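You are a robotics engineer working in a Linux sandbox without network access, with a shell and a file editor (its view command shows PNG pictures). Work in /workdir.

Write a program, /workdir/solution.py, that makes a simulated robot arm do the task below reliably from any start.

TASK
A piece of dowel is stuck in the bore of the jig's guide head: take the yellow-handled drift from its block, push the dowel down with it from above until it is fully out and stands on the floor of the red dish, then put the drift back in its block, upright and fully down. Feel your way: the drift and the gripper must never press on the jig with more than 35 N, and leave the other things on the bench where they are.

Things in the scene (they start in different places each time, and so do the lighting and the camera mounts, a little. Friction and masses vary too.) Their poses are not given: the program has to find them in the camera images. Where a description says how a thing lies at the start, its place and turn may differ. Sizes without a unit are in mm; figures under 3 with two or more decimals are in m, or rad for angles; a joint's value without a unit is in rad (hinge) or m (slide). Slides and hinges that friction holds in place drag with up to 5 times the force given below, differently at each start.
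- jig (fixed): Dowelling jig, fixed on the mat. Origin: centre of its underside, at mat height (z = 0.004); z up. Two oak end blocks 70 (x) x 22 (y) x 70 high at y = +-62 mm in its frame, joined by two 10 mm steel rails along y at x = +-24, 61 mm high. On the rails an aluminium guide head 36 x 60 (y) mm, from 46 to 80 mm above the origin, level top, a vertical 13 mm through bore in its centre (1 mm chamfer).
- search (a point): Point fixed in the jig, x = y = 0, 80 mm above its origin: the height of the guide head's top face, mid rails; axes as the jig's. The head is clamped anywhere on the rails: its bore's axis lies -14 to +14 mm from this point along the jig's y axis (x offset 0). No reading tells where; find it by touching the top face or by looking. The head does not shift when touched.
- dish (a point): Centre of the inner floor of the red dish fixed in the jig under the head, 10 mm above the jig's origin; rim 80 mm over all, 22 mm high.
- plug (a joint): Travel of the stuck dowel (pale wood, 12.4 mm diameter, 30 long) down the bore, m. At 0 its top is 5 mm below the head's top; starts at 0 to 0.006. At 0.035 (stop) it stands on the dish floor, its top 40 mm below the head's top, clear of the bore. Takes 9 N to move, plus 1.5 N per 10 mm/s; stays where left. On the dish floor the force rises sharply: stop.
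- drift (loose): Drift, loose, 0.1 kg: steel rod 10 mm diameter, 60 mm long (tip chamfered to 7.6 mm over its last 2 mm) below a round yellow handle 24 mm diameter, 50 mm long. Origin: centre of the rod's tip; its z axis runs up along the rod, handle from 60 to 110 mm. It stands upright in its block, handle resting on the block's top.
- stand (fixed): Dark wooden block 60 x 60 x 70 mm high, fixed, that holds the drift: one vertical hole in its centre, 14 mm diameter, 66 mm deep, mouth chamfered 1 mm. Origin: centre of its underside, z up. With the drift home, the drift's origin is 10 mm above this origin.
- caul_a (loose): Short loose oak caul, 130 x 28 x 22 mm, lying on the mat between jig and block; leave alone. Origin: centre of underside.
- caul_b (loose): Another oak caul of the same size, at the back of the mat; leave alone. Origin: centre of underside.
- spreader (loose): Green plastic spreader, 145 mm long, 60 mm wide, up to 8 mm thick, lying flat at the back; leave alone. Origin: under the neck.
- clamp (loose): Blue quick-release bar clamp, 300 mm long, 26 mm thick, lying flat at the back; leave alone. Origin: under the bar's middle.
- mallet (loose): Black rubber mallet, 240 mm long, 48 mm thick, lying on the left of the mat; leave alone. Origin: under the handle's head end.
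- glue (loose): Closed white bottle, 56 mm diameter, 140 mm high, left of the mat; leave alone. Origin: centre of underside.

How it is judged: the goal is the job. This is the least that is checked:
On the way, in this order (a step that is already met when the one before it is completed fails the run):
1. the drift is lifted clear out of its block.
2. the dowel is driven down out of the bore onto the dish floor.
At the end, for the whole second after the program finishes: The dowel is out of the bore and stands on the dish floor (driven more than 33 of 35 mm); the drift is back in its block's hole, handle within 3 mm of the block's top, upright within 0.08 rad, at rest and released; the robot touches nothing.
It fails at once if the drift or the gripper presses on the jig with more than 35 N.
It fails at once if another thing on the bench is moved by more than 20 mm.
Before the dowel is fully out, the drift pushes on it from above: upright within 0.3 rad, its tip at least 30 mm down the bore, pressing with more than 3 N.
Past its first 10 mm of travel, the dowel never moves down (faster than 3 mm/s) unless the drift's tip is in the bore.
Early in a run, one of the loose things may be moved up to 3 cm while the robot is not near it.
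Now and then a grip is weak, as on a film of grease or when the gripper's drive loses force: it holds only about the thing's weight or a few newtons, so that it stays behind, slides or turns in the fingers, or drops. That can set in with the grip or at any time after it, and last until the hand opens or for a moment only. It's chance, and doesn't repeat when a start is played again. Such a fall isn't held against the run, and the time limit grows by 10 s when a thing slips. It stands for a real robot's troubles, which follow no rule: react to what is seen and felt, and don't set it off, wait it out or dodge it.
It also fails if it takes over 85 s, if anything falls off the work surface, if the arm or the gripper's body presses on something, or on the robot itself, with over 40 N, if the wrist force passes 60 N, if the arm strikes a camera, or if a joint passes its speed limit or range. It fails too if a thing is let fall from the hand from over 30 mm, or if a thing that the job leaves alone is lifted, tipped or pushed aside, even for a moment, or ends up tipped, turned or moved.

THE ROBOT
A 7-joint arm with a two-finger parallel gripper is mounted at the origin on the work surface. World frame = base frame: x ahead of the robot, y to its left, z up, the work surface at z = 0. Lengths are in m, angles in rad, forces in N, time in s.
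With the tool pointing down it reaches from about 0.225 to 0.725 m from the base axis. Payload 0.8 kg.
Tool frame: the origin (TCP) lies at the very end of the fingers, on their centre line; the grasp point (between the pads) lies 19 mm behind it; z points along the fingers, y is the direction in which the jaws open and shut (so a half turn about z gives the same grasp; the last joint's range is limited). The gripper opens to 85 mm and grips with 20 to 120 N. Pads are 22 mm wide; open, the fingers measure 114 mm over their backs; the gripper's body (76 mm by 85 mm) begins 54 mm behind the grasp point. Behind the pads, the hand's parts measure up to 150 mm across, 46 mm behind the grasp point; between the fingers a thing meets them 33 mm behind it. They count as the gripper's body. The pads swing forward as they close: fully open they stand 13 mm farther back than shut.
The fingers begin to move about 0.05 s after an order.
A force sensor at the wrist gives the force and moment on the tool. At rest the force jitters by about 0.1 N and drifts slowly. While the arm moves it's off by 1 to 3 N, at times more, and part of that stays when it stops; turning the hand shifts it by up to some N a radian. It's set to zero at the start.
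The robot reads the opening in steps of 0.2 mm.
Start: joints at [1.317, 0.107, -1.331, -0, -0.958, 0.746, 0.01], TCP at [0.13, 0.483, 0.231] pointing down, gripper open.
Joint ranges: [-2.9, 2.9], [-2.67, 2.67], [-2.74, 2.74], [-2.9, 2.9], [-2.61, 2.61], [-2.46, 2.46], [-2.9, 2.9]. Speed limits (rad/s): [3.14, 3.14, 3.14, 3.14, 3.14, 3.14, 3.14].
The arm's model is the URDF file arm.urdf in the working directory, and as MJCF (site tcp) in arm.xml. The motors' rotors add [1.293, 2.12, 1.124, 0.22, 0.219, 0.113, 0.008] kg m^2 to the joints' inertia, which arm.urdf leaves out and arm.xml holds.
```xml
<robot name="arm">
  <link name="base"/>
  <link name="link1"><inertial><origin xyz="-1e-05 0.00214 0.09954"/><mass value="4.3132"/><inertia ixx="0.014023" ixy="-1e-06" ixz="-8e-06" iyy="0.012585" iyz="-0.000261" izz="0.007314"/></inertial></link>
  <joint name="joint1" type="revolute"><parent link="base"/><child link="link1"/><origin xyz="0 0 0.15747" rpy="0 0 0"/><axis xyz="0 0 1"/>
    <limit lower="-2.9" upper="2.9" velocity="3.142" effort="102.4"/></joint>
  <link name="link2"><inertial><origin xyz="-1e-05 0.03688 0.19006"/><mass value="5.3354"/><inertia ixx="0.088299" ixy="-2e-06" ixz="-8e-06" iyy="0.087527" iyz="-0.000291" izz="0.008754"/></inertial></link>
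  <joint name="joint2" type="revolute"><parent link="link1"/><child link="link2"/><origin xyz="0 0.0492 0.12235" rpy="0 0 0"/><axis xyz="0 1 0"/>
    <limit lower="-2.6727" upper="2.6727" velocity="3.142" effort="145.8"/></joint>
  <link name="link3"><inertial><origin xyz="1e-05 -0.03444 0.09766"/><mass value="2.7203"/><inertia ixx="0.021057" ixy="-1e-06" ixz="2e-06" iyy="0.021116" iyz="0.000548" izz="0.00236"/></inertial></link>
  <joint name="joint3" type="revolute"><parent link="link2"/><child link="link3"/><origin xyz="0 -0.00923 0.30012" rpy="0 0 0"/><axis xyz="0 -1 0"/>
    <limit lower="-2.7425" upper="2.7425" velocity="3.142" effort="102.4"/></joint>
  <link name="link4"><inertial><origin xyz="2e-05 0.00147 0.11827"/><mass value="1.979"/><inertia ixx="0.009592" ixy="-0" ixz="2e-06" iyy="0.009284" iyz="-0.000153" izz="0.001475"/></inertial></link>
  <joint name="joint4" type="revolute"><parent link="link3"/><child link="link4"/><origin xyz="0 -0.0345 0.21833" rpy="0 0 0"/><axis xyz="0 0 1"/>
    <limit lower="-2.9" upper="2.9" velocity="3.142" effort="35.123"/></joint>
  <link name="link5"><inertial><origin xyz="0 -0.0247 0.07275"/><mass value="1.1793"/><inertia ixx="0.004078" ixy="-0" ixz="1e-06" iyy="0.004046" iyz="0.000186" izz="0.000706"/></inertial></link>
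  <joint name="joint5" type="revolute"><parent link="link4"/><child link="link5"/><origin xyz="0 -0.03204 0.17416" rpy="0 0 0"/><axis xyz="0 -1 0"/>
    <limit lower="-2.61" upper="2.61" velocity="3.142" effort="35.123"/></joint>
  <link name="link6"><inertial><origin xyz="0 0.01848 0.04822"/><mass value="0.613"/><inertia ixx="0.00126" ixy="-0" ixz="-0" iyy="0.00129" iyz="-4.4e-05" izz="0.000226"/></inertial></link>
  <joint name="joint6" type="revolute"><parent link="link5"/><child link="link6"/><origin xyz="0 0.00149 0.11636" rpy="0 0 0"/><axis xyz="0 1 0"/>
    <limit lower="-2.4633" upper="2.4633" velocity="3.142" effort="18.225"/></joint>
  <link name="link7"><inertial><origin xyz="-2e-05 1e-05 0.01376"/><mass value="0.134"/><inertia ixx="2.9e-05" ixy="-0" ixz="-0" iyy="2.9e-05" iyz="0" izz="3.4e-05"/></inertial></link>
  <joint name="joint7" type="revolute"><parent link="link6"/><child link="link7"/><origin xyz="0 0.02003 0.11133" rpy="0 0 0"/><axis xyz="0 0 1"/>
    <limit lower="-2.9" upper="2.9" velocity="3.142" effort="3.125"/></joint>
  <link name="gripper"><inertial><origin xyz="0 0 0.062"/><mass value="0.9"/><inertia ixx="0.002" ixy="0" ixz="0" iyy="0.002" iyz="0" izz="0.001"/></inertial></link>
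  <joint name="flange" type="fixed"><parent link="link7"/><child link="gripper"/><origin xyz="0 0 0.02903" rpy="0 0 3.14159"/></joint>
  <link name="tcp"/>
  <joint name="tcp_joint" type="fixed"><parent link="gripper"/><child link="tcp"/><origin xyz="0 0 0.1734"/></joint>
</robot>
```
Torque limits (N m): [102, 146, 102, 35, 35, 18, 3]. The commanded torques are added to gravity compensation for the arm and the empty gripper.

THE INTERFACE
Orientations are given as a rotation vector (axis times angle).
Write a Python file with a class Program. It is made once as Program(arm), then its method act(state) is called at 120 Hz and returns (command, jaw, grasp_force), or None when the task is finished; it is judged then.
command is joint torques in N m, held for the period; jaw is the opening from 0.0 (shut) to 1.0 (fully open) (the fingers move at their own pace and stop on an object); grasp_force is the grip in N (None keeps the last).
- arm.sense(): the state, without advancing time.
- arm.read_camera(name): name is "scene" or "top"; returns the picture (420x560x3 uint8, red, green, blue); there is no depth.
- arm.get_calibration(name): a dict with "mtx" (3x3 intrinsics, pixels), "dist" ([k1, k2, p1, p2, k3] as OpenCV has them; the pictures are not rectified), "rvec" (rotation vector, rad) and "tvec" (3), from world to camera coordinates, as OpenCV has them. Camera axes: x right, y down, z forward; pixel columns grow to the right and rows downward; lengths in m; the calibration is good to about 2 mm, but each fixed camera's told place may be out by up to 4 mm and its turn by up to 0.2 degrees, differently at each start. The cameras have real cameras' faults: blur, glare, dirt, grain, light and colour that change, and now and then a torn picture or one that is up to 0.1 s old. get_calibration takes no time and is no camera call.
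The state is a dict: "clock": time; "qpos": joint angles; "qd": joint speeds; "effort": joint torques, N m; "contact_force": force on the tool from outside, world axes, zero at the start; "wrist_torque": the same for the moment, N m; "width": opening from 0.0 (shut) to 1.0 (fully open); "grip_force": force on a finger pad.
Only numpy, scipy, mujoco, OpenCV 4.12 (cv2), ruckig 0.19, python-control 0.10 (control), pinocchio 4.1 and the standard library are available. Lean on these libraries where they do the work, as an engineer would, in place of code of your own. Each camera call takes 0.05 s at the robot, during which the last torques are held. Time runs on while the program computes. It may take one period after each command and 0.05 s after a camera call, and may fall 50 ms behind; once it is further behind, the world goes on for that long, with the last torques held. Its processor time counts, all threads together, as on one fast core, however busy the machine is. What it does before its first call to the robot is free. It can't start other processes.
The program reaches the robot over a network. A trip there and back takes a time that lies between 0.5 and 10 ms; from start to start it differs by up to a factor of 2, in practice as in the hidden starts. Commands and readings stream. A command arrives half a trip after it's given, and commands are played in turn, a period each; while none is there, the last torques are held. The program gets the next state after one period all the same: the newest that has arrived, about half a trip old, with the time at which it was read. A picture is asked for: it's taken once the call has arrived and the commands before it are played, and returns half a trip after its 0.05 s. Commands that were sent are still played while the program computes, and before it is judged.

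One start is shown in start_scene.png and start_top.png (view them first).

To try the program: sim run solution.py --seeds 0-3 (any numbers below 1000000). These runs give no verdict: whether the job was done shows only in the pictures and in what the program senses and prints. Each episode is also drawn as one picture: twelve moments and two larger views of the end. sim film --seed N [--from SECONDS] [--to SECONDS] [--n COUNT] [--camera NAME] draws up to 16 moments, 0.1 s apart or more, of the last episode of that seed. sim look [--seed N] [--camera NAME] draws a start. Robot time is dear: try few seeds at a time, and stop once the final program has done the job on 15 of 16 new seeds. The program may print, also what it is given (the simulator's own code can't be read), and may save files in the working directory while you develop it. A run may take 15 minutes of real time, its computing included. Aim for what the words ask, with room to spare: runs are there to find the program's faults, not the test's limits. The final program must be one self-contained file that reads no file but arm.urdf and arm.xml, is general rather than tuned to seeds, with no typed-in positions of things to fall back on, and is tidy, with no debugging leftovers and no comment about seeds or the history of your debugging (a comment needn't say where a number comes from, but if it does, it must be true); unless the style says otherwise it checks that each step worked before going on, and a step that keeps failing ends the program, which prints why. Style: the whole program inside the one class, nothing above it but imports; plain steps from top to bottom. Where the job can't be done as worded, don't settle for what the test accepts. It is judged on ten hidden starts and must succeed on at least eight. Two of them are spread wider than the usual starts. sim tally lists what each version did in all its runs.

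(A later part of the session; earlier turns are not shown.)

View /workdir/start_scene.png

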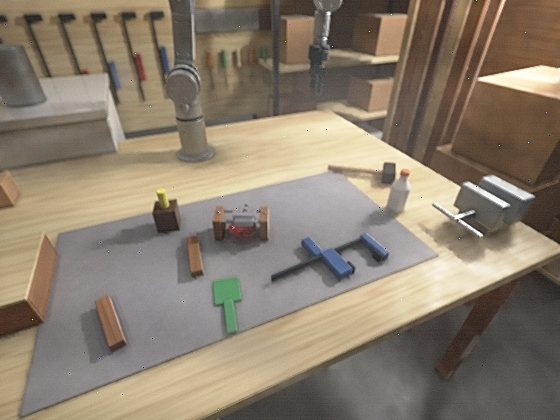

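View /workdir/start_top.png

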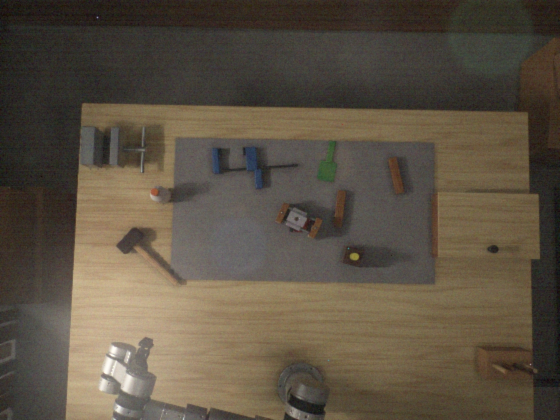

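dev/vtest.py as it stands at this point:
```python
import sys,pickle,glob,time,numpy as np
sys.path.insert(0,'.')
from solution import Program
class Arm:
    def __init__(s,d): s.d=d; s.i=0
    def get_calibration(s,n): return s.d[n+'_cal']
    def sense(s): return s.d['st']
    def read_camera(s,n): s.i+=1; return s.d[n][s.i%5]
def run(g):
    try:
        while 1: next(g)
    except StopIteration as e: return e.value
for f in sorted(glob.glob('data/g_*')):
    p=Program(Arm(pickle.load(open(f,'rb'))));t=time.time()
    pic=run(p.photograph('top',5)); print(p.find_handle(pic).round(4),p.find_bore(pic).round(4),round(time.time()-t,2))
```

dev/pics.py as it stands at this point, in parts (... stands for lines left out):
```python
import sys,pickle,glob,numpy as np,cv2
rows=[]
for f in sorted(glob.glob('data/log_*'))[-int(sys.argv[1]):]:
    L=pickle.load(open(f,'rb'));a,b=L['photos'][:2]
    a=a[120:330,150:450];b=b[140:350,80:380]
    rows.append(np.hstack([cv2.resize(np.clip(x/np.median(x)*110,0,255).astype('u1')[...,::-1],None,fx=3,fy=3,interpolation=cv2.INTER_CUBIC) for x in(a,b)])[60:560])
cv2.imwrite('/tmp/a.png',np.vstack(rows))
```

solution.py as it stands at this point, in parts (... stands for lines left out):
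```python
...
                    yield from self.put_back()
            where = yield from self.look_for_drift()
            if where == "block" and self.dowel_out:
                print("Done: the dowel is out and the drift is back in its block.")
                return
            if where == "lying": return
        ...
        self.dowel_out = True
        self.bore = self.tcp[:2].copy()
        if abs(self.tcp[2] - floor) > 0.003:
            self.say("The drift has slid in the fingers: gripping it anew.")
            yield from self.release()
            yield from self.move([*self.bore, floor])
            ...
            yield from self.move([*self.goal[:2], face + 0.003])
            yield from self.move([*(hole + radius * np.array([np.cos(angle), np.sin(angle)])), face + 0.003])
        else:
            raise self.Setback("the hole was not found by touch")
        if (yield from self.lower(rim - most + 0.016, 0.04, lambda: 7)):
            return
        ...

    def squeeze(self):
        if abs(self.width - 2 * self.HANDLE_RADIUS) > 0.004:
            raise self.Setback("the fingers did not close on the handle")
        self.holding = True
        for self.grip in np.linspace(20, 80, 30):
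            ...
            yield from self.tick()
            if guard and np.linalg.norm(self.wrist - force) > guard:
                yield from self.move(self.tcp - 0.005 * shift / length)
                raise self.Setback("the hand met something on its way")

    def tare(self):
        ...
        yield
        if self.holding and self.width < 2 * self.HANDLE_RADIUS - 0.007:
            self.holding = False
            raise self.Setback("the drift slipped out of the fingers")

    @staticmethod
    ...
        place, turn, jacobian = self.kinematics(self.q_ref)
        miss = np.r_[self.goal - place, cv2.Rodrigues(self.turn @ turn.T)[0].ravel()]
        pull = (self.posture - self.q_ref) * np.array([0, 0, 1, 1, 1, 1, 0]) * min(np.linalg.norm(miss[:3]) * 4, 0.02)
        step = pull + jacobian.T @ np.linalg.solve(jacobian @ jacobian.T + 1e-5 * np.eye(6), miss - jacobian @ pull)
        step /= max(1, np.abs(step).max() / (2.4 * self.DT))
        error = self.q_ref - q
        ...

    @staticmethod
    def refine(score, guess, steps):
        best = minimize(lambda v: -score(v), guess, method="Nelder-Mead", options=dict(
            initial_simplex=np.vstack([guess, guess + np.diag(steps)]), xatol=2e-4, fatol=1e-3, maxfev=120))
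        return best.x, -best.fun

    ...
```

```bash
cd /workdir; cp solution.py dev/v2.py; cat > solution.py <<'E'
import itertools

import cv2
import mujoco
import numpy as np
from scipy.optimize import minimize
from scipy.spatial.transform import Rotation
from scipy.special import expit


class Program:
    """Drives a stuck dowel out of a jig with a drift and puts the drift back.

    The top camera finds the drift and the bore. Feeling the hole in the drift's block shows how far
    the camera is out, and all contact is made under force control. The steps are generators that
    move the hand's goal and yield once a period; act() servoes the arm to that goal.
    """

    DT = 1 / 120
    UP = np.array([0.0, 0.0, 1.0])

    # The things (m).
    MAT = 0.004
    BLOCK_TOP = MAT + 0.070
    HEAD_TOP = MAT + 0.080
    DOWEL_OUT = HEAD_TOP - 0.040    # the dowel's top when it stands on the dish floor
    ROD, HANDLE, HANDLE_RADIUS = 0.060, 0.050, 0.012

    # The hand (m, N). Its attitude is (heading, pitch): the jaw axis always stays level.
    STROKE = 0.085
    HOLD = ROD + 0.004              # from the TCP down to the tip of the gripped drift
    CARRY = HEAD_TOP + HANDLE       # the tip's height in transit: clear even if the drift slides down
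    CLEAR = CARRY + HOLD            # the TCP's height in transit
    STRAIGHT, CROSSWISE = (0.0, 0.0), (np.pi / 2, 0.0)
    PINCH, GRIP, TOUCH, PUSH_LIMIT = 20.0, 80.0, 7.0, 30.0

    # The servo: joint friction (N m, N m s/rad) and added stiffness for the light joints (N m/rad).
    FRICTION = np.array([1.25, 2.8, 2.6, 0.62, 0.57, 0.34, 0.055])
    VISCOUS = np.array([1.0, 1.5, 2.0, 0.5, 0.4, 0.35, 0.09])
    WRIST_STIFFNESS = np.array([0.0, 0.0, 0.0, 100.0, 100.0, 60.0, 5.0])
    SAFE_RANGE = np.array([2.0, 1.5, 2.4, 2.6, 2.0, 2.0, 2.8])

    class Setback(Exception):
        """A step did not work; the text says why."""

    def __init__(self, arm):
        self.arm = arm
        self.model = mujoco.MjModel.from_xml_path("arm.xml")
        self.model.opt.gravity[:] = 0
        self.model.opt.disableflags |= mujoco.mjtDisableBit.mjDSBL_CONSTRAINT
        self.data = mujoco.MjData(self.model)
        self.cameras = {name: arm.get_calibration(name) for name in ("top", "scene")}
        self.camera_error = {name: np.zeros(3) for name in self.cameras}

        self.state = arm.sense()
        self.posture = self.q_ref = self.state["qpos"].copy()
        self.qd_ref, self.qdd_ref, self.link_speed, self.integral = np.zeros((4, 7))
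        self.goal, turn, _ = self.kinematics(self.q_ref)
        self.attitude = np.array([np.arctan2(turn[0, 1], -turn[1, 1]), 0.0])
        self.velocity, self.wrist, self.zero = np.zeros((3, 3))
        self.jaw, self.grip = 0.7, self.PINCH
        self.resting = self.holding = self.weak = self.dowel_out = False

        self.tip = -self.HOLD * self.UP     # from the TCP to the drift's tip
        self.drag = []                      # the push force for each half millimetre the dowel has moved
        self.steps = self.job()

    def act(self, state):
        elapsed = state["clock"] - self.state["clock"]
        if elapsed > 0:
            self.link_speed += 0.6 * ((state["qpos"] - self.state["qpos"]) / elapsed - self.link_speed)
        self.state = state
        self.tcp, self.tcp_turn, _ = self.kinematics(state["qpos"])
        self.wrist += 0.5 * (state["contact_force"] - self.wrist)
        self.force = self.wrist - self.zero
        self.width = state["width"] * self.STROKE
        before = self.goal
        try:
            next(self.steps)
        except StopIteration:
            return None
        except self.Setback as why:
            print(f"Stopped at {state['clock']:.1f} s: {why}.")
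            return None
        self.velocity = (self.goal - before) / self.DT
        return np.zeros(7) if self.resting else self.servo(), self.jaw, self.grip

    # ---------------------------------------------------------------- the job

    def job(self):
        yield from self.survey()
        where = "block"
        for _ in range(6):
            try:
                if where == "block":
                    yield from self.take_from_block()
                elif where == "bore":
                    yield from self.take_from_bore()
                else:
                    yield from self.pick_up_fallen()
                if where == "block" and not self.dowel_out:
                    yield from self.push_dowel()
                yield from self.put_back()
                trouble = "the drift did not stay in its block"
            except self.Setback as why:
                trouble = str(why)
                print(f"Setback at {self.state['clock']:.1f} s: {trouble}.")
                yield from self.free_hand()
            where = yield from self.look_for_drift()
            if where == "block" and self.dowel_out:
                print("Done: the dowel is out and the drift is back in its block.")
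                return
        raise self.Setback(f"six tries were not enough; in the last, {trouble}")

    def survey(self):
        """Find the drift and the bore."""
        for _ in range(4):
            self.first_pictures = yield from self.photograph(6)
            self.handle_seen, handle_fit = self.find_standing_handle(self.first_pictures["top"])
            self.bore_seen, bore_fit = self.find_bore(self.first_pictures["top"])
            if handle_fit > 0.7 and bore_fit > 0.4:
                self.block, self.bore = self.handle_seen[:2], self.bore_seen
                return
            yield from self.wait(0.5)
        raise self.Setback("the top camera does not show both the drift and the jig")

    def take_from_block(self):
        """Centre on the handle both ways, grip it, feel out the block's hole and lift the drift clear."""
        level = self.BLOCK_TOP - self.ROD + self.HOLD
        self.jaw = 0.7
        yield from self.move([*self.block, level + 0.075], self.CROSSWISE, speed=0.35)
        yield from self.move([*self.block, level], guard=12)
        yield from self.pinch()
        self.jaw, centred = 0.65, self.tcp[:2]
        yield from self.wait(0.2)
        yield from self.move([*centred, level], self.STRAIGHT)
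        yield from self.grasp(-self.HOLD * self.UP)
        yield from self.move(self.goal + 0.008 * self.UP)
        for axis in np.eye(3)[[1, 0]]:
            if not (yield from self.centre_in_hole(axis)) or self.weak:
                yield from self.tare()
                yield from self.lower(level - 0.002, 0.015)
                yield from self.release()
                raise self.Setback("the drift was not held firmly in its block")
        self.block = self.goal[:2]
        self.camera_error["top"][:2] = self.handle_seen[:2] - self.block
        self.bore = self.bore_seen - self.camera_error["top"][:2]
        yield from self.lift_out(self.block, self.BLOCK_TOP, self.ROD)

    def push_dowel(self):
        """Enter the bore, push until the dish floor stops the dowel and lift the drift out again."""
        yield from self.enter(self.bore, self.HEAD_TOP, 0.005)
        floor, mark, limit = self.DOWEL_OUT + self.HOLD, self.tcp[2], self.PUSH_LIMIT
        trail, stopped = [], False
        while self.tcp[2] > floor - 0.012 and not stopped:
            if self.tcp[2] < mark - 0.0005:
                mark -= 0.0005
                if self.force[2] > self.TOUCH:
                    self.drag.append(self.force[2])
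                if len(self.drag) > 15:
                    limit = min(np.median(self.drag) + 8, self.PUSH_LIMIT)
            stopped = yield from self.press(0.010, limit, trail)
        yield from self.unload()
        if not stopped or len(self.drag) * 0.0005 < 0.025:
            raise self.Setback("the dowel was not felt to slide all the way to the dish floor")
        self.dowel_out, self.bore = True, self.tcp[:2]
        print(f"The dowel slid {len(self.drag) / 2:.0f} mm at {np.median(self.drag):.0f} N and met the dish floor.")
        if self.weak or abs(self.tcp[2] - floor) > 0.003:
            print("The drift has slid in the fingers: gripping it anew.")
            yield from self.release()
            yield from self.move([*self.bore, floor], guard=12)
            yield from self.grasp(-self.HOLD * self.UP)
        yield from self.lift_out(self.bore, self.HEAD_TOP, self.HEAD_TOP - self.DOWEL_OUT)

    def put_back(self):
        """Lower the drift into its block until the handle sits, and let go."""
        yield from self.enter(self.block, self.BLOCK_TOP, self.ROD)
        yield from self.release()

    def look_for_drift(self):
        """Clear the view and tell whether the drift stands in the "block" or the "bore", or has "fallen"."""
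        self.jaw = 0.7
        yield from self.wait(0.2)
        yield from self.rise(self.CLEAR)
        yield from self.move([*self.goal[:2] * 0.3 / np.linalg.norm(self.goal[:2]), self.CLEAR], self.STRAIGHT, 0.3)
        last = np.full(3, np.inf)
        for _ in range(10):
            pictures = yield from self.photograph(3)
            centre, fit = self.find_standing_handle(pictures["top"])
            if fit > 0.85 and np.linalg.norm(centre[:2] - self.block) < 0.006:
                return "block"
            centre, axis, fit = self.find_fallen_drift(pictures)
            if fit > 0.6 and np.linalg.norm(centre - last) < 0.003:
                if axis[2] > 0.95 and np.linalg.norm(centre[:2] - self.block) < 0.010:
                    return "block"
                in_bore = [*self.bore, self.DOWEL_OUT + self.ROD + self.HANDLE / 2]
                if axis[2] > 0.95 and np.linalg.norm(centre - in_bore) < 0.012:
                    return "bore"
                self.fallen = centre, axis
                return "fallen"
            last = centre
            yield from self.wait(0.3)
        raise self.Setback("the drift is not to be seen at rest")

    # ---------------------------------------------------------------- after a setback

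    def free_hand(self):
        """Come to rest and, if the drift is still in the hand, take it back to its block."""
        try:
            yield from self.brake()
            if self.holding:
                yield from self.put_back()
        except self.Setback:
            if self.holding:
                raise
            yield from self.brake()

    def take_from_bore(self):
        """Fetch a drift that stayed behind in the bore."""
        level = self.DOWEL_OUT + self.HOLD
        self.jaw = 0.65
        yield from self.move([*self.bore, level + 0.075], self.STRAIGHT, speed=0.3)
        yield from self.move([*self.bore, level], guard=12)
        yield from self.grasp(-self.HOLD * self.UP)
        yield from self.lift_out(self.bore, self.HEAD_TOP, self.HEAD_TOP - self.DOWEL_OUT)

    def pick_up_fallen(self):
        """Grip a fallen drift at a slant and pitch the hand until the drift hangs upright over its block."""
        centre, axis = self.fallen
        print(f"Picking the drift up at {centre.round(3)}.")
        yield from self.rest()
        above, place, lifted, over_block = self.plan_pick_up(centre, axis)
        self.jaw = 0.47
        yield from self.move(*above, speed=0.3)
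        yield from self.move(place[0] + 0.025 * self.UP, guard=10)
        yield from self.tare()
        yield from self.lower(place[0][2], 0.025)
        if self.tcp[2] > place[0][2] + 0.006:
            raise self.Setback("there is no room for the fingers beside the fallen drift")
        yield from self.unload()
        yield from self.grasp(centre - axis * (self.ROD + self.HANDLE / 2) - self.tcp)
        yield from self.move(*lifted)
        yield from self.move(*over_block, speed=0.2)
        self.tip = self.rotation(over_block[1]) @ self.rotation(place[1]).T @ self.tip

    def plan_pick_up(self, centre, axis):
        """Choose the hand poses for pick_up_fallen that keep the joints farthest from their limits."""
        tilt, best, best_load = np.arccos(axis[2]), None, 1.0
        tip = centre - axis * (self.ROD + self.HANDLE / 2)
        slants = [min(slant, tilt) for slant in np.radians([55, 70])]
        for side, slant, last_heading in itertools.product((1, -1), slants, np.radians(np.arange(-135, 136, 45))):
            first = np.array([np.arctan2(side * axis[1], side * axis[0]), side * (slant - tilt)])
            last = np.array([last_heading, side * slant])
            place = centre + self.rotation(first)[:, 2] * (0.009 - 0.010 * np.cos(slant) if axis[2] < 0.5 else 0.012)
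            high = np.array([*place[:2], max(self.CLEAR, place[2] + 0.09)])
            offset = self.rotation(last) @ self.rotation(first).T @ (tip - place)
            over_block = np.array([*self.block, self.CARRY]) - offset
            poses = [(high, first), (place, first), (high, first), (over_block, last)]
            load = self.joint_load(poses + [(over_block - 0.12 * self.UP, last), (over_block, last)])
            if load < best_load:
                best, best_load = poses, load
        if best is None:
            raise self.Setback("the fallen drift is out of reach")
        return best

    # ---------------------------------------------------------------- handling the drift

    def pinch(self):
        """Close the fingers gently, letting the hand follow the handle sideways."""
        yield from self.tare()
        self.grip, axis = self.PINCH, self.rotation(self.attitude)[:, 1]
        while self.jaw * self.STROKE > 0.010:
            self.jaw -= 0.03 * self.DT / self.STROKE
            self.goal = self.goal + axis * (self.give_way() @ axis)
            yield from self.tick()
        self.jaw = 0.0

    def grasp(self, tip):
        """Grip the handle and check the opening and the pad force. tip is from the TCP to the drift's tip."""
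        for _ in range(3):
            yield from self.pinch()
            if abs(self.width - 2 * self.HANDLE_RADIUS) > 0.004:
                raise self.Setback("the fingers did not close on the handle")
            for grip in np.linspace(self.PINCH, self.GRIP, 30):
                self.grip = grip
                yield from self.tick()
            yield from self.wait(0.1)
            if self.state["grip_force"] > self.GRIP / 2:
                self.holding, self.weak, self.tip = True, False, tip
                return
            print("The grip is weak: gripping anew.")
            self.jaw = 0.45
            yield from self.wait(0.35)
        raise self.Setback("the gripper does not reach its force")

    def release(self):
        yield from self.unload()
        self.holding, self.jaw = False, 0.55
        yield from self.wait(0.35)

    def lift_out(self, hole, rim, depth):
        """Lift the drift clear of a hole; stand it back in there if the grip weakens on the way."""
        yield from self.rise(self.CLEAR)
        if self.weak:
            yield from self.enter(hole, rim, depth)
            yield from self.release()
            raise self.Setback("the grip weakened while lifting the drift")

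    def enter(self, hole, rim, depth):
        """Carry the drift to a hole and lower its tip, by about depth, until it rests on something inside."""
        hole, rim = hole - self.tip[:2], rim - self.tip[2]
        yield from self.rise(self.CARRY - self.tip[2])
        yield from self.move([*hole, self.goal[2]], speed=0.2, guard=20)
        yield from self.tare()
        yield from self.lower(rim + 0.006, 0.035)
        face = None
        for probe in range(1, 22):
            yield from self.lower(rim - 0.012, 0.015)
            level = self.tcp[2]
            if level < rim - (0.010 if self.weak else 0.004) or face is not None and level < face - 0.004:
                break
            # Stopped high: the tip is on the top face, or in the hole with the drift slid in the fingers.
            yield from self.unload()
            if face is None:
                yield from self.move([*self.goal[:2], level + 0.001])
                if (yield from self.centre_in_hole(self.rotation(self.attitude)[:, 1])):
                    break
            face = level if face is None else max(face, level)
            spiral = 0.0028 * np.sqrt(probe + 0.5) * np.array([np.cos(2.4 * probe), np.sin(2.4 * probe)])
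            yield from self.move([*self.goal[:2], face + 0.003])
            yield from self.move([*(hole + spiral), face + 0.003])
            yield from self.tare()
        else:
            raise self.Setback("the hole was not found by touch")
        if depth > 0.012 and not (yield from self.lower(rim - depth + 0.008, 0.04)):
            yield from self.lower(rim - depth - 0.008, 0.015)

    def centre_in_hole(self, axis):
        """Touch the hole's wall both ways along axis and stop midway. False if there is no wall."""
        start, walls = self.goal, []
        yield from self.tare()
        for way in (axis, -axis):
            speed = 0.0
            while -self.force @ way < 2.5:
                if (self.tcp - start) @ way > 0.007:
                    yield from self.move(start)
                    return False
                speed = min(speed + 0.06 * self.DT, 0.008)
                self.goal = self.goal + way * speed * self.DT
                yield from self.tick()
            sag = (self.tcp_turn @ self.rotation(self.attitude).T - np.eye(3)) @ self.tip / 2
            walls.append((self.tcp + sag - start) @ axis)
            yield from self.move(start + axis * (np.mean(walls) if len(walls) == 2 else walls[0] - 0.002))
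        return True

    # ---------------------------------------------------------------- moving by feel

    def lower(self, level, speed):
        """Go down to level. True if a touch stops the hand first."""
        trail = []
        while self.tcp[2] > level:
            if (yield from self.press(speed, self.TOUCH, trail)):
                return True
        return False

    def press(self, speed, limit, trail):
        """One period of going down with at most limit N. True once the hand has stalled near that force."""
        spare = limit - self.force[2]
        sink, wanted = -self.velocity[2], min(speed, max(speed / self.TOUCH, 0.002) * spare)
        sink += np.clip(wanted - sink, -(0.6 if wanted < speed else 0.1) * self.DT, 0.1 * self.DT)
        self.goal = self.goal + self.give_way() - sink * self.DT * self.UP
        yield from self.tick()
        trail[:] = trail[-30:] + [self.tcp[2]] if spare < 2.5 else []
        return len(trail) > 30 and trail[0] - trail[-1] < 0.0003

    def unload(self):
        """Back off until the hand no longer presses down."""
        for _ in range(180):
            if self.force[2] < 2.0:
                return
            self.goal = self.goal + self.give_way() + min(0.001 * (self.force[2] + 2), 0.010) * self.DT * self.UP
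            yield from self.tick()

    def give_way(self):
        """This period's level step in the direction of the force from outside."""
        force = (self.force - np.clip(self.force, -1.0, 1.0)) * [1, 1, 0]
        return np.clip(0.004 * force, -0.025, 0.025) * self.DT

    def tare(self):
        yield from self.wait(0.1)
        readings = []
        for _ in range(10):
            readings.append(self.wrist.copy())
            yield from self.tick()
        self.zero = np.mean(readings, axis=0)
        yield from self.tick()

    # ---------------------------------------------------------------- moving freely

    def move(self, place, attitude=None, speed=0.15, guard=np.inf):
        """Move in a straight line with least jerk; back off if the wrist force changes by more than guard."""
        start, first, force = self.goal, self.attitude, self.wrist.copy()
        shift = np.asarray(place) - start
        swing = np.zeros(2) if attitude is None else attitude - first
        length = np.linalg.norm(shift)
        seconds = max(0.25, length / speed, np.cbrt(8 * length), abs(swing[0]) / 1.1 + abs(swing[1]) / 0.8)
        for t in np.linspace(0, 1, round(seconds / self.DT) + 1)[1:]:
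            share = t ** 3 * (10 - 15 * t + 6 * t * t)
            self.goal, self.attitude = start + share * shift, first + share * swing
            yield from self.tick()
            if np.linalg.norm(self.wrist - force) > guard:
                yield from self.move(self.tcp - 0.005 * shift / max(length, 0.005))
                raise self.Setback("the hand met something on its way")

    def rise(self, level):
        if self.goal[2] < level - 0.001:
            yield from self.move([*self.goal[:2], level], speed=0.1)

    def brake(self):
        for velocity in np.linspace(self.velocity, np.zeros(3), 20):
            self.goal = self.goal + velocity * self.DT
            yield from self.tick()

    def wait(self, seconds):
        for _ in range(round(seconds / self.DT)):
            yield from self.tick()

    def rest(self):
        """Leave the arm to gravity compensation, so that it stays put through camera calls and long sums."""
        self.resting = True
        yield from self.wait(0.02)
        self.resting = False

    def tick(self):
        """Let one period pass, watching the grip."""
        yield
        if self.holding:
            self.weak |= self.state["grip_force"] < self.GRIP / 2
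            if self.width < 2 * self.HANDLE_RADIUS - 0.007:
                self.holding = False
                raise self.Setback("the drift slipped out of the fingers")

    # ---------------------------------------------------------------- the arm

    def servo(self):
        """Torques that follow the goal: inverse dynamics with PID feedback and friction feed-forward."""
        q, qd = self.state["qpos"], self.state["qd"]
        step, _ = self.joint_step(self.q_ref, self.goal, self.attitude)
        speed = step / max(self.DT, np.abs(step).max() / 2.4)
        error = self.q_ref - q
        self.qdd_ref += 0.5 * (np.clip((speed - self.qd_ref) / self.DT, -12, 12) - self.qdd_ref)
        self.q_ref, self.qd_ref = self.q_ref + speed * self.DT, speed
        self.integral = np.clip(self.integral + 2.2 * error * self.DT, -0.05, 0.05)
        spring = error + self.integral
        self.data.qpos[:], self.data.qvel[:] = q, qd
        # The joints flex, so the speed worked out from the link angles is damped as well as qd.
        self.data.qacc[:] = self.qdd_ref + 250 * spring + 21 * (speed - qd) + 6.5 * (speed - self.link_speed)
        mujoco.mj_inverse(self.model, self.data)
        friction = self.FRICTION * np.tanh((speed + 4 * error) / 0.005) + self.VISCOUS * speed
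        return self.data.qfrc_inverse + friction + self.WRIST_STIFFNESS * (spring + 0.03 * (speed - qd))

    def joint_step(self, q, place, attitude):
        """One step of inverse kinematics, leaning towards the start posture; also the distance to go."""
        now, turn, jacobian = self.kinematics(q)
        miss = np.r_[place - now, cv2.Rodrigues(self.rotation(attitude) @ turn.T)[0].ravel()]
        distance = np.linalg.norm(miss[:3])
        pull = (self.posture - q) * [0, 0, 1, 1, 1, 1, 0] * min(4 * distance, 0.1)
        gram = jacobian @ jacobian.T + 1e-5 * np.eye(6)
        return pull + jacobian.T @ np.linalg.solve(gram, miss - jacobian @ pull), distance

    def joint_load(self, poses):
        """The largest share of its safe range that a joint needs along poses; infinite if one is out of reach."""
        q, load = self.q_ref, 0.0
        for start, end in itertools.pairwise([(self.goal, self.attitude)] + poses):
            for place, attitude in zip(np.linspace(start[0], end[0], 21), np.linspace(start[1], end[1], 21)):
                step, _ = self.joint_step(q, place, attitude)
                q = q + step
                load = max(load, np.max(np.abs(q) / self.SAFE_RANGE))
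                if load > 1 or np.abs(step).max() > 0.3 or q[2] > -0.3:
                    return np.inf
        return load

    def kinematics(self, q):
        """The TCP's place, rotation matrix and Jacobian."""
        self.data.qpos[:] = q
        mujoco.mj_kinematics(self.model, self.data)
        mujoco.mj_comPos(self.model, self.data)
        jacobian, site = np.zeros((6, 7)), self.data.site("tcp")
        mujoco.mj_jacSite(self.model, self.data, jacobian[:3], jacobian[3:], site.id)
        return site.xpos.copy(), site.xmat.reshape(3, 3).copy(), jacobian

    @staticmethod
    def rotation(attitude):
        """The tool frame: pointing down, then pitched towards the heading."""
        heading, pitch = attitude
        return Rotation.from_euler("yz", [np.pi + pitch, np.pi + heading]).as_matrix()

    # ---------------------------------------------------------------- seeing

    def photograph(self, count):
        """The median of count frames from each camera, rectified and scaled so that the mat is (1, 1, 1)."""
        yield from self.wait(0.1)
        yield from self.rest()
        pictures, middle = {}, self.grid(0.18, 0.35, 0.01)
        for name, camera in self.cameras.items():
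            frames = np.sort([self.arm.read_camera(name) for _ in range(count)], axis=0, kind="stable")
            picture = frames[count // 3:count - count // 3].mean(axis=0, dtype=np.float32)
            picture = cv2.undistort(picture, camera["mtx"], camera["dist"])
            mat = self.plan_view(picture, (0.53, 0, 0), self.MAT, middle, name)
            pictures[name] = picture / np.maximum(np.median(mat, axis=(0, 1)), 1)
        return pictures

    def find_standing_handle(self, picture):
        """The centre of the handle, taken to stand in the block, and how well it fits (0 to 1)."""
        yellow, height = self.yellowness(picture), self.BLOCK_TOP + self.HANDLE / 2
        guess = self.brightest_spot(yellow, height)
        place, fit = self.maximise(lambda p: self.handle_fit("top", yellow, [*p, height], self.UP), guess, [0.003] * 2)
        return np.array([*place, height]), fit

    def find_bore(self, picture):
        """The bore's place and how well the jig fits (0 to 1): first the two oak blocks, then the head."""
        oak = np.clip(picture[..., 0] - picture[..., 1], -0.05, 0.35)
        x, y = self.grid(0.32, 0.48, 0.004)
        view = self.plan_view(oak, (0.5, 0, 0), self.BLOCK_TOP, (x, y))
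        u, v = self.grid(0.096, 0.096, 0.004)
        yaws, scores = np.linspace(-np.pi / 2, np.pi / 2, 24, endpoint=False), []
        for yaw in yaws:
            a, b = np.cos(yaw) * u + np.sin(yaw) * v, np.cos(yaw) * v - np.sin(yaw) * u
            block, around = self.box(a, b - 0.062, 0.035, 0.011), self.box(a, b - 0.066, 0.052, 0.022)
            kernel = (block / block.sum() - around / around.sum()).astype(np.float32)
            scores.append(np.minimum(cv2.filter2D(view, -1, kernel), cv2.filter2D(view, -1, kernel[::-1, ::-1])))
        score, best_yaw = np.max(scores, axis=0), yaws[np.argmax(scores, axis=0)]

        u, v = self.grid(0.046, 0.084, 0.002)
        ends = u[abs(v) > 0.045][None], v[abs(v) > 0.045][None]
        blocks = self.box(ends[0], abs(ends[1]) - 0.062, 0.035, 0.011)
        found = []
        for _ in range(4):
            peak = score.argmax()
            guess = np.array([0.5 + x.flat[peak], y.flat[peak], best_yaw.flat[peak]])
            score[np.hypot(x - x.flat[peak], y - y.flat[peak]) < 0.03] = -1
            jig, fit = self.maximise(lambda p: self.likeness(self.plan_view(oak, p, self.BLOCK_TOP, ends), blocks),
                                     guess, [0.003, 0.003, 0.05])
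            bore, head_fit = self.find_head(picture, jig)
            found.append((bore, max(fit, 0) * head_fit))
        return max(found, key=lambda candidate: candidate[1])

    def find_head(self, picture, jig):
        """Slide a pale head with a dark bore along the rails of the jig at (x, y, yaw)."""
        step = 0.0005
        view = self.plan_view(np.ascontiguousarray(picture[..., 2]), jig, self.HEAD_TOP, self.grid(0.016, 0.053, step))
        u, v = self.grid(0.013, 0.036, step)
        radius = np.hypot(u, v)
        head = (expit((radius - 0.0068) / 0.0012) * self.box(u, v, 1, 0.030)).astype(np.float32)
        match = np.mean([cv2.matchTemplate(view, head, cv2.TM_CCOEFF_NORMED, mask=part.astype(np.float32))
                         for part in (radius < 0.013, radius < 1)], axis=0)
        _, fit, _, (column, row) = cv2.minMaxLoc(np.nan_to_num(match, posinf=0, neginf=0))
        # The blocks and the bore itself each tell where the bore is across the rails: take the mean.
        offset = [(row * step - 0.003) / 2, column * step - 0.017, 0]
        return jig[:2] + Rotation.from_euler("z", jig[2]).apply(offset)[:2], fit

    def find_fallen_drift(self, pictures):
        """The handle's centre, the drift's axis (tip to handle) and the fit, from both cameras."""
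        yellow = {name: self.yellowness(picture) for name, picture in pictures.items()}
        if not self.camera_error["scene"].any():
            # The drift's place at the start is known by now, which shows how far the scene camera is out.
            first, home = self.yellowness(self.first_pictures["scene"]), np.array([*self.block, self.handle_seen[2]])
            error, _ = self.maximise(lambda e: self.handle_fit("scene", first, home + [0, *e], self.UP),
                                     np.zeros(2), [0.004] * 2)
            self.camera_error["scene"][1:] = error

        def direction(heading, rise):
            return np.array([np.cos(heading) * np.cos(rise), np.sin(heading) * np.cos(rise), np.sin(rise)])

        def fit(pose):
            return np.mean([self.handle_fit(name, yellow[name], pose[:3], direction(*pose[3:])) for name in yellow])

        low = self.MAT + self.HANDLE_RADIUS
        spot, eye = np.array([*self.brightest_spot(yellow["top"], low), low]), self.eye("top")
        line_of_sight = [spot + (eye - spot) * rise / (eye[2] - low) for rise in np.arange(0, 0.16, 0.012)]
        guesses = [np.r_[place, heading, rise] for place in line_of_sight
                   for heading, rise in [(0, 1.5)] + [(heading, 0) for heading in np.arange(6) * np.pi / 6]]
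        pose, score = self.maximise(fit, max(guesses, key=fit), [0.004, 0.004, 0.004, 0.2, 0.3])
        centre, axis = pose[:3], direction(*pose[3:])
        if centre[2] < low + 0.004 and abs(axis[2]) < 0.2:
            # Flat on the mat or the bench: only its place and heading are left to measure.
            flat, _ = self.maximise(lambda p: self.handle_fit("top", yellow["top"], [*p[:2], low], direction(p[2], 0)),
                                    pose[[0, 1, 3]], [0.002, 0.002, 0.05])
            centre, axis = np.array([*flat[:2], low]), direction(flat[2], 0)
        if abs(axis[2]) > 0.5:
            return centre, axis * np.sign(axis[2]), score
        return centre, max((axis, -axis), key=lambda way: self.rod_evidence(pictures, centre, way)), score

    def rod_evidence(self, pictures, centre, axis):
        """How clearly a streak that was not there at the start runs from the handle's end, against axis."""
        evidence = 0.0
        for name, picture in pictures.items():
            across = np.cross(axis, self.eye(name) - centre)
            u, v = self.grid(0.022, 0.012, 0.002)
            points = centre - axis * (0.057 + u[..., None]) + across / np.linalg.norm(across) * v[..., None]
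            change = self.sample((picture - self.first_pictures[name]).mean(axis=2), points, name)
            evidence += np.median(change, axis=0).std()
        return evidence

    def handle_fit(self, name, yellow, centre, axis):
        """Correlation between the yellow in a picture and the outline of a handle at this pose."""
        angles = np.linspace(0, 2 * np.pi, 16, endpoint=False)[:, None]
        first = np.cross(axis, [0.6, 0.64, -0.48] if abs(axis[2]) > 0.7 or axis[0] * axis[1] < 0 else [0.6, -0.64, 0.48])
        first /= np.linalg.norm(first)
        ring = self.HANDLE_RADIUS * (np.cos(angles) * first + np.sin(angles) * np.cross(axis, first))
        rims = self.project(centre + np.vstack([ring + axis * self.HANDLE / 2, ring - axis * self.HANDLE / 2]), name)
        corners = cv2.convexHull(rims)[:, 0]
        edges = np.roll(corners, -1, axis=0) - corners
        normals = edges[:, ::-1] * [1, -1] / np.linalg.norm(edges, axis=1, keepdims=True)
        middle = rims.mean(axis=0)
        pixels = np.stack(np.meshgrid(np.arange(-15, 16), np.arange(-15, 16)), axis=-1) + middle
        outside = (pixels @ normals.T - (corners * normals).sum(axis=1)).max(axis=-1)
        patch, near = cv2.getRectSubPix(yellow, (31, 31), tuple(map(float, middle))), outside < 4
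        return self.likeness(patch[near], expit(-outside[near] / 0.5))

    def brightest_spot(self, yellow, height):
        """The (x, y) at this height where the top camera shows the yellowest spot of about a handle's size."""
        x, y = self.grid(0.36, 0.54, 0.003)
        view = self.plan_view(yellow, (0.52, 0, 0), height, (x, y))
        peak = (cv2.GaussianBlur(view, (0, 0), 2) - 0.6 * cv2.GaussianBlur(view, (0, 0), 8)).argmax()
        return np.array([0.52 + x.flat[peak], y.flat[peak]])

    def plan_view(self, picture, frame, height, grid, name="top"):
        """The picture resampled on a level grid in the frame (x, y, yaw)."""
        (u, v), cos, sin = grid, np.cos(frame[2]), np.sin(frame[2])
        points = np.stack([frame[0] + cos * u - sin * v, frame[1] + sin * u + cos * v, np.full_like(u, height)], axis=-1)
        return self.sample(picture, points, name)

    def sample(self, picture, points, name):
        return cv2.remap(picture, self.project(points, name), None, cv2.INTER_CUBIC, borderMode=cv2.BORDER_REPLICATE)

    def project(self, points, name):
        camera = self.cameras[name]
        seen = (points + self.camera_error[name]) @ cv2.Rodrigues(camera["rvec"])[0].T + camera["tvec"]
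        return ((seen / seen[..., 2:]) @ camera["mtx"][:2].T).astype(np.float32)

    def eye(self, name):
        return -cv2.Rodrigues(self.cameras[name]["rvec"])[0].T @ self.cameras[name]["tvec"]

    @staticmethod
    def yellowness(picture):
        red, green, blue = cv2.split(picture)
        return np.maximum(np.minimum(green, red) - blue - 0.5 * np.maximum(red - green, 0), 0) / (green + 1)

    @staticmethod
    def grid(half_x, half_y, step):
        return np.meshgrid(*(np.arange(-half, half + step / 2, step) for half in (half_x, half_y)), indexing="ij")

    @staticmethod
    def box(u, v, half_u, half_v):
        """A rectangle with edges about as soft as the camera shows them."""
        return expit((half_u - abs(u)) / 0.0014) * expit((half_v - abs(v)) / 0.0014)

    @staticmethod
    def likeness(a, b):
        a, b = a.ravel() - a.mean(), b.ravel() - b.mean()
        return a @ b / (np.linalg.norm(a) * np.linalg.norm(b) + 1e-9)

    @staticmethod
    def maximise(score, guess, steps):
        """The best values near guess, searched in units of steps, and their score."""
        simplex = np.vstack([np.zeros(len(steps)), np.eye(len(steps))])
        best = minimize(lambda k: -score(guess + k * steps), simplex[0], method="Nelder-Mead",
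                        options={"initial_simplex": simplex, "xatol": 0.05, "fatol": 1e-3})
        return guess + best.x * steps, -best.fun
E
python - <<'E'
s=open('/workdir/solution.py').read()
s=s.replace("first = np.cross(axis, [0.6, 0.64, -0.48] if abs(axis[2]) > 0.7 or axis[0] * axis[1] < 0 else [0.6, -0.64, 0.48])","first = np.cross(axis, np.eye(3)[np.argmin(np.abs(axis))])")
s=s.replace('''leaning towards the start posture; also the distance to go."""''','''leaning towards the start posture."""''').replace('''        distance = np.linalg.norm(miss[:3])
''','').replace("min(4 * distance, 0.1)","min(4 * np.linalg.norm(miss[:3]), 0.1)").replace("miss - jacobian @ pull), distance","miss - jacobian @ pull)").replace("step, _ = self.joint_step","step = self.joint_step")
open('/workdir/solution.py','w').write(s)
E
cat > dev/vtest.py <<'E'
import sys,pickle,glob,time,numpy as np,cv2
sys.path.insert(0,'.')
from solution import Program
import v2
class Arm:
    def __init__(s,d): s.d=d; s.i=0
    def get_calibration(s,n): return s.d[n+'_cal']
    def sense(s): return s.d['st']
    def read_camera(s,n): s.i+=1; return s.d[n][s.i%5]
def run(g):
    try:
        while 1: next(g)
    except StopIteration as e: return e.value
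G=[pickle.load(open(f,'rb')) for f in sorted(glob.glob('data/g_*'))]
if __name__=='__main__':
  for d in G:
    p=Program(Arm(d));t=time.time();run(p.survey());t=time.time()-t
    pic=p.first_pictures['top'];o=v2.Program(Arm(d))
    h,hf=p.find_standing_handle(pic);b,bf=p.find_bore(pic)
    t1=time.time();c,a,f=p.find_fallen_drift(p.first_pictures);t1=time.time()-t1
    print(((h[:2]-o.find_handle(pic))*1e3).round(1),round(hf,2),((b-o.find_bore(pic))*1e3).round(1),round(bf,2),round(t,2),'3d',((c-h)*1e3).round(1),a.round(2),round(f,2),(p.camera_error['scene']*1e3).round(1),round(t1,2))
  print(p.attitude, p.rotation(p.attitude).round(2), p.kinematics(p.q_ref)[1].round(2))
  rows=[]
  for f in sorted(glob.glob('data/log_*'))[-4:]:
    L=pickle.load(open(f,'rb'));d=[g for g in G if np.allclose(g['top_cal']['tvec'],L['cal']['top']['tvec'])][0]
    p=Program(Arm(d));run(p.survey());top,sc,_,p.block,p.bore=L['photos'];p.camera_error['top'][:2]=p.handle_seen[:2]-p.block
    sc=sc/np.median(p.plan_view(sc,(.53,0,0),.004,p.grid(.18,.35,.01),'scene'),axis=(0,1));pics=dict(top=top,scene=sc)
    c,a,fit=p.find_fallen_drift(pics);print(c.round(4),a.round(3),fit,p.rod_evidence(pics,c,a),p.rod_evidence(pics,c,-a),p.find_standing_handle(top))
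    row=[]
    for n,im in pics.items():
        q=p.project(np.array([c,c+a*.025,c-a*.085]),n);x,y=q[0].astype(int)
        for I in (im*120,np.dstack([p.yellowness(im)*600]*3)):
            v=cv2.resize(np.clip(I[y-40:y+40,x-40:x+40],0,255).astype('u1')[...,::-1],None,fx=5,fy=5,interpolation=cv2.INTER_CUBIC)
            cv2.line(v,*[tuple(((k-[x-40,y-40]+.5)*5).astype(int)) for k in q[1:]],(0,0,255));row.append(v)
    rows.append(np.hstack(row))
  cv2.imwrite('/tmp/a.png',np.vstack(rows))
E
export OMP_NUM_THREADS=1 OPENBLAS_NUM_THREADS=1; python dev/vtest.py
```

View /tmp/a.png

```text
[0.3 0.2] 0.99 [-0.2 -0.1] 0.8 0.5 3d [ 0.  -0.1  0.1] [-0.04 -0.    1.  ] 0.98 [ 0.  -3.2 -5.6] 0.15
[ 0.2 -0.8] 0.99 [-0.1  0. ] 0.88 0.47 3d [ 0.   0.1 -0. ] [-0. -0.  1.] 0.95 [0.  0.4 4.4] 0.16
[ 0.3 -0.6] 0.99 [-0.3 -0.4] 0.79 0.48 3d [0.  0.  0.2] [-0.01 -0.    1.  ] 0.97 [0.  1.  5.5] 0.16
[ 0.  -0.3] 1.0 [-0.1 -0.1] 0.94 0.44 3d [ 0.   0.  -0.1] [-0.01 -0.    1.  ] 0.91 [0.  3.6 3.8] 0.15
[0.3 0.2] 0.99 [-0.2 -0.5] 0.9 0.42 3d [ 0.2 -0.   0.1] [-0.07 -0.01  1.  ] 0.98 [ 0.  -0.8  1.5] 0.15
[ 0.2 -0.7] 0.99 [-0.1  0. ] 0.9 0.45 3d [-0.   0.1  0.1] [-0.01 -0.04  1.  ] 0.98 [0.  1.3 4.5] 0.21
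[ 0.4 -0.4] 0.99 [-0.  -0.4] 0.89 0.48 3d [-0.4  0.1 -0.3] [0.03 0.   1.  ] 0.96 [ 0.  -0.8  5.7] 0.15
[ 0.2 -0.1] 0.99 [-0. -0.] 0.91 0.44 3d [ 0.1  0.  -0.1] [-0.03 -0.    1.  ] 0.96 [0.  1.  6.1] 0.23
[ 0.6 -1.1] 0.99 [ 0.3 -0.4] 0.88 0.44 3d [-0.1 -0.  -0. ] [-0. -0.  1.] 0.97 [ 0.   5.1 -3.2] 0.12
[ 0.2 -0.4] 0.98 [-0.1 -0.5] 0.84 0.44 3d [0.1 0.1 0.3] [-0.05 -0.    1.  ] 0.97 [ 0.  -3.1  7.7] 0.12
[ 0.1 -0.8] 0.99 [-0.3 -0.4] 0.83 0.45 3d [-0.1 -0.  -0.1] [0.01 0.   1.  ] 0.96 [ 0.  -0.8 -0.7] 0.12
[-0.1 -0. ] 0.99 [ 0.  -0.6] 0.83 0.53 3d [-0.3  0.1 -0.3] [ 0.05 -0.    1.  ] 0.96 [ 0.  -3.7 -1.3] 0.17
[-0.  -0.5] 1.0 [-0.  0.] 0.91 0.42 3d [ 0.  0. -0.] [-0.02 -0.    1.  ] 0.97 [ 0.  -2.  -0.8] 0.14
[0.2 0.2] 0.99 [ 0.  -0.4] 0.87 0.58 3d [0.1 0.1 0.1] [-0.03 -0.04  1.  ] 0.98 [  0.  -11.1   5.5] 0.23
[ 0.  -0.3] 0.99 [ 0.  -0.5] 0.79 0.52 3d [ 0.3 -0.   0.3] [-0.08 -0.    1.  ] 0.95 [ 0.  -0.4  5. ] 0.14
[-0.3 -0.6] 0.99 [-0.  0.] 0.94 0.46 3d [-0.1  0.   0.1] [0. 0. 1.] 0.97 [ 0.   3.6 -0.2] 0.13
[1.30707797 0.        ] [[ 0.26  0.97 -0.  ]
 [ 0.97 -0.26 -0.  ]
 [-0.    0.   -1.  ]] [[ 0.26  0.97 -0.01]
 [ 0.97 -0.26 -0.02]
 [-0.03 -0.   -1.  ]]
[ 0.7311 -0.025   0.016 ] [ 1.    -0.019  0.   ] 0.9643726351164743 0.48840284 0.005170964 (array([ 0.72553975, -0.02021928,  0.099     ]), np.float64(0.7249115487186019))
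[ 0.5482 -0.2098  0.0948] [-0.184 -0.983  0.025] 0.9766427660648932 0.3956943 0.02290586 (array([ 0.54585151, -0.21812567,  0.099     ]), np.float64(0.7276755522437))
[0.3226 0.3136 0.0294] [-0.53  -0.83   0.177] 0.8247097270763433 0.31871247 0.061425522 (array([0.33371184, 0.31126124, 0.099     ]), np.float64(0.629907149494433))
[ 0.6367 -0.0396  0.0159] [ 0.883 -0.421  0.207] 0.9666118860563262 0.37943876 0.20054165 (array([ 0.63773828, -0.03958594,  0.099     ]), np.float64(0.7432539888223891))
```

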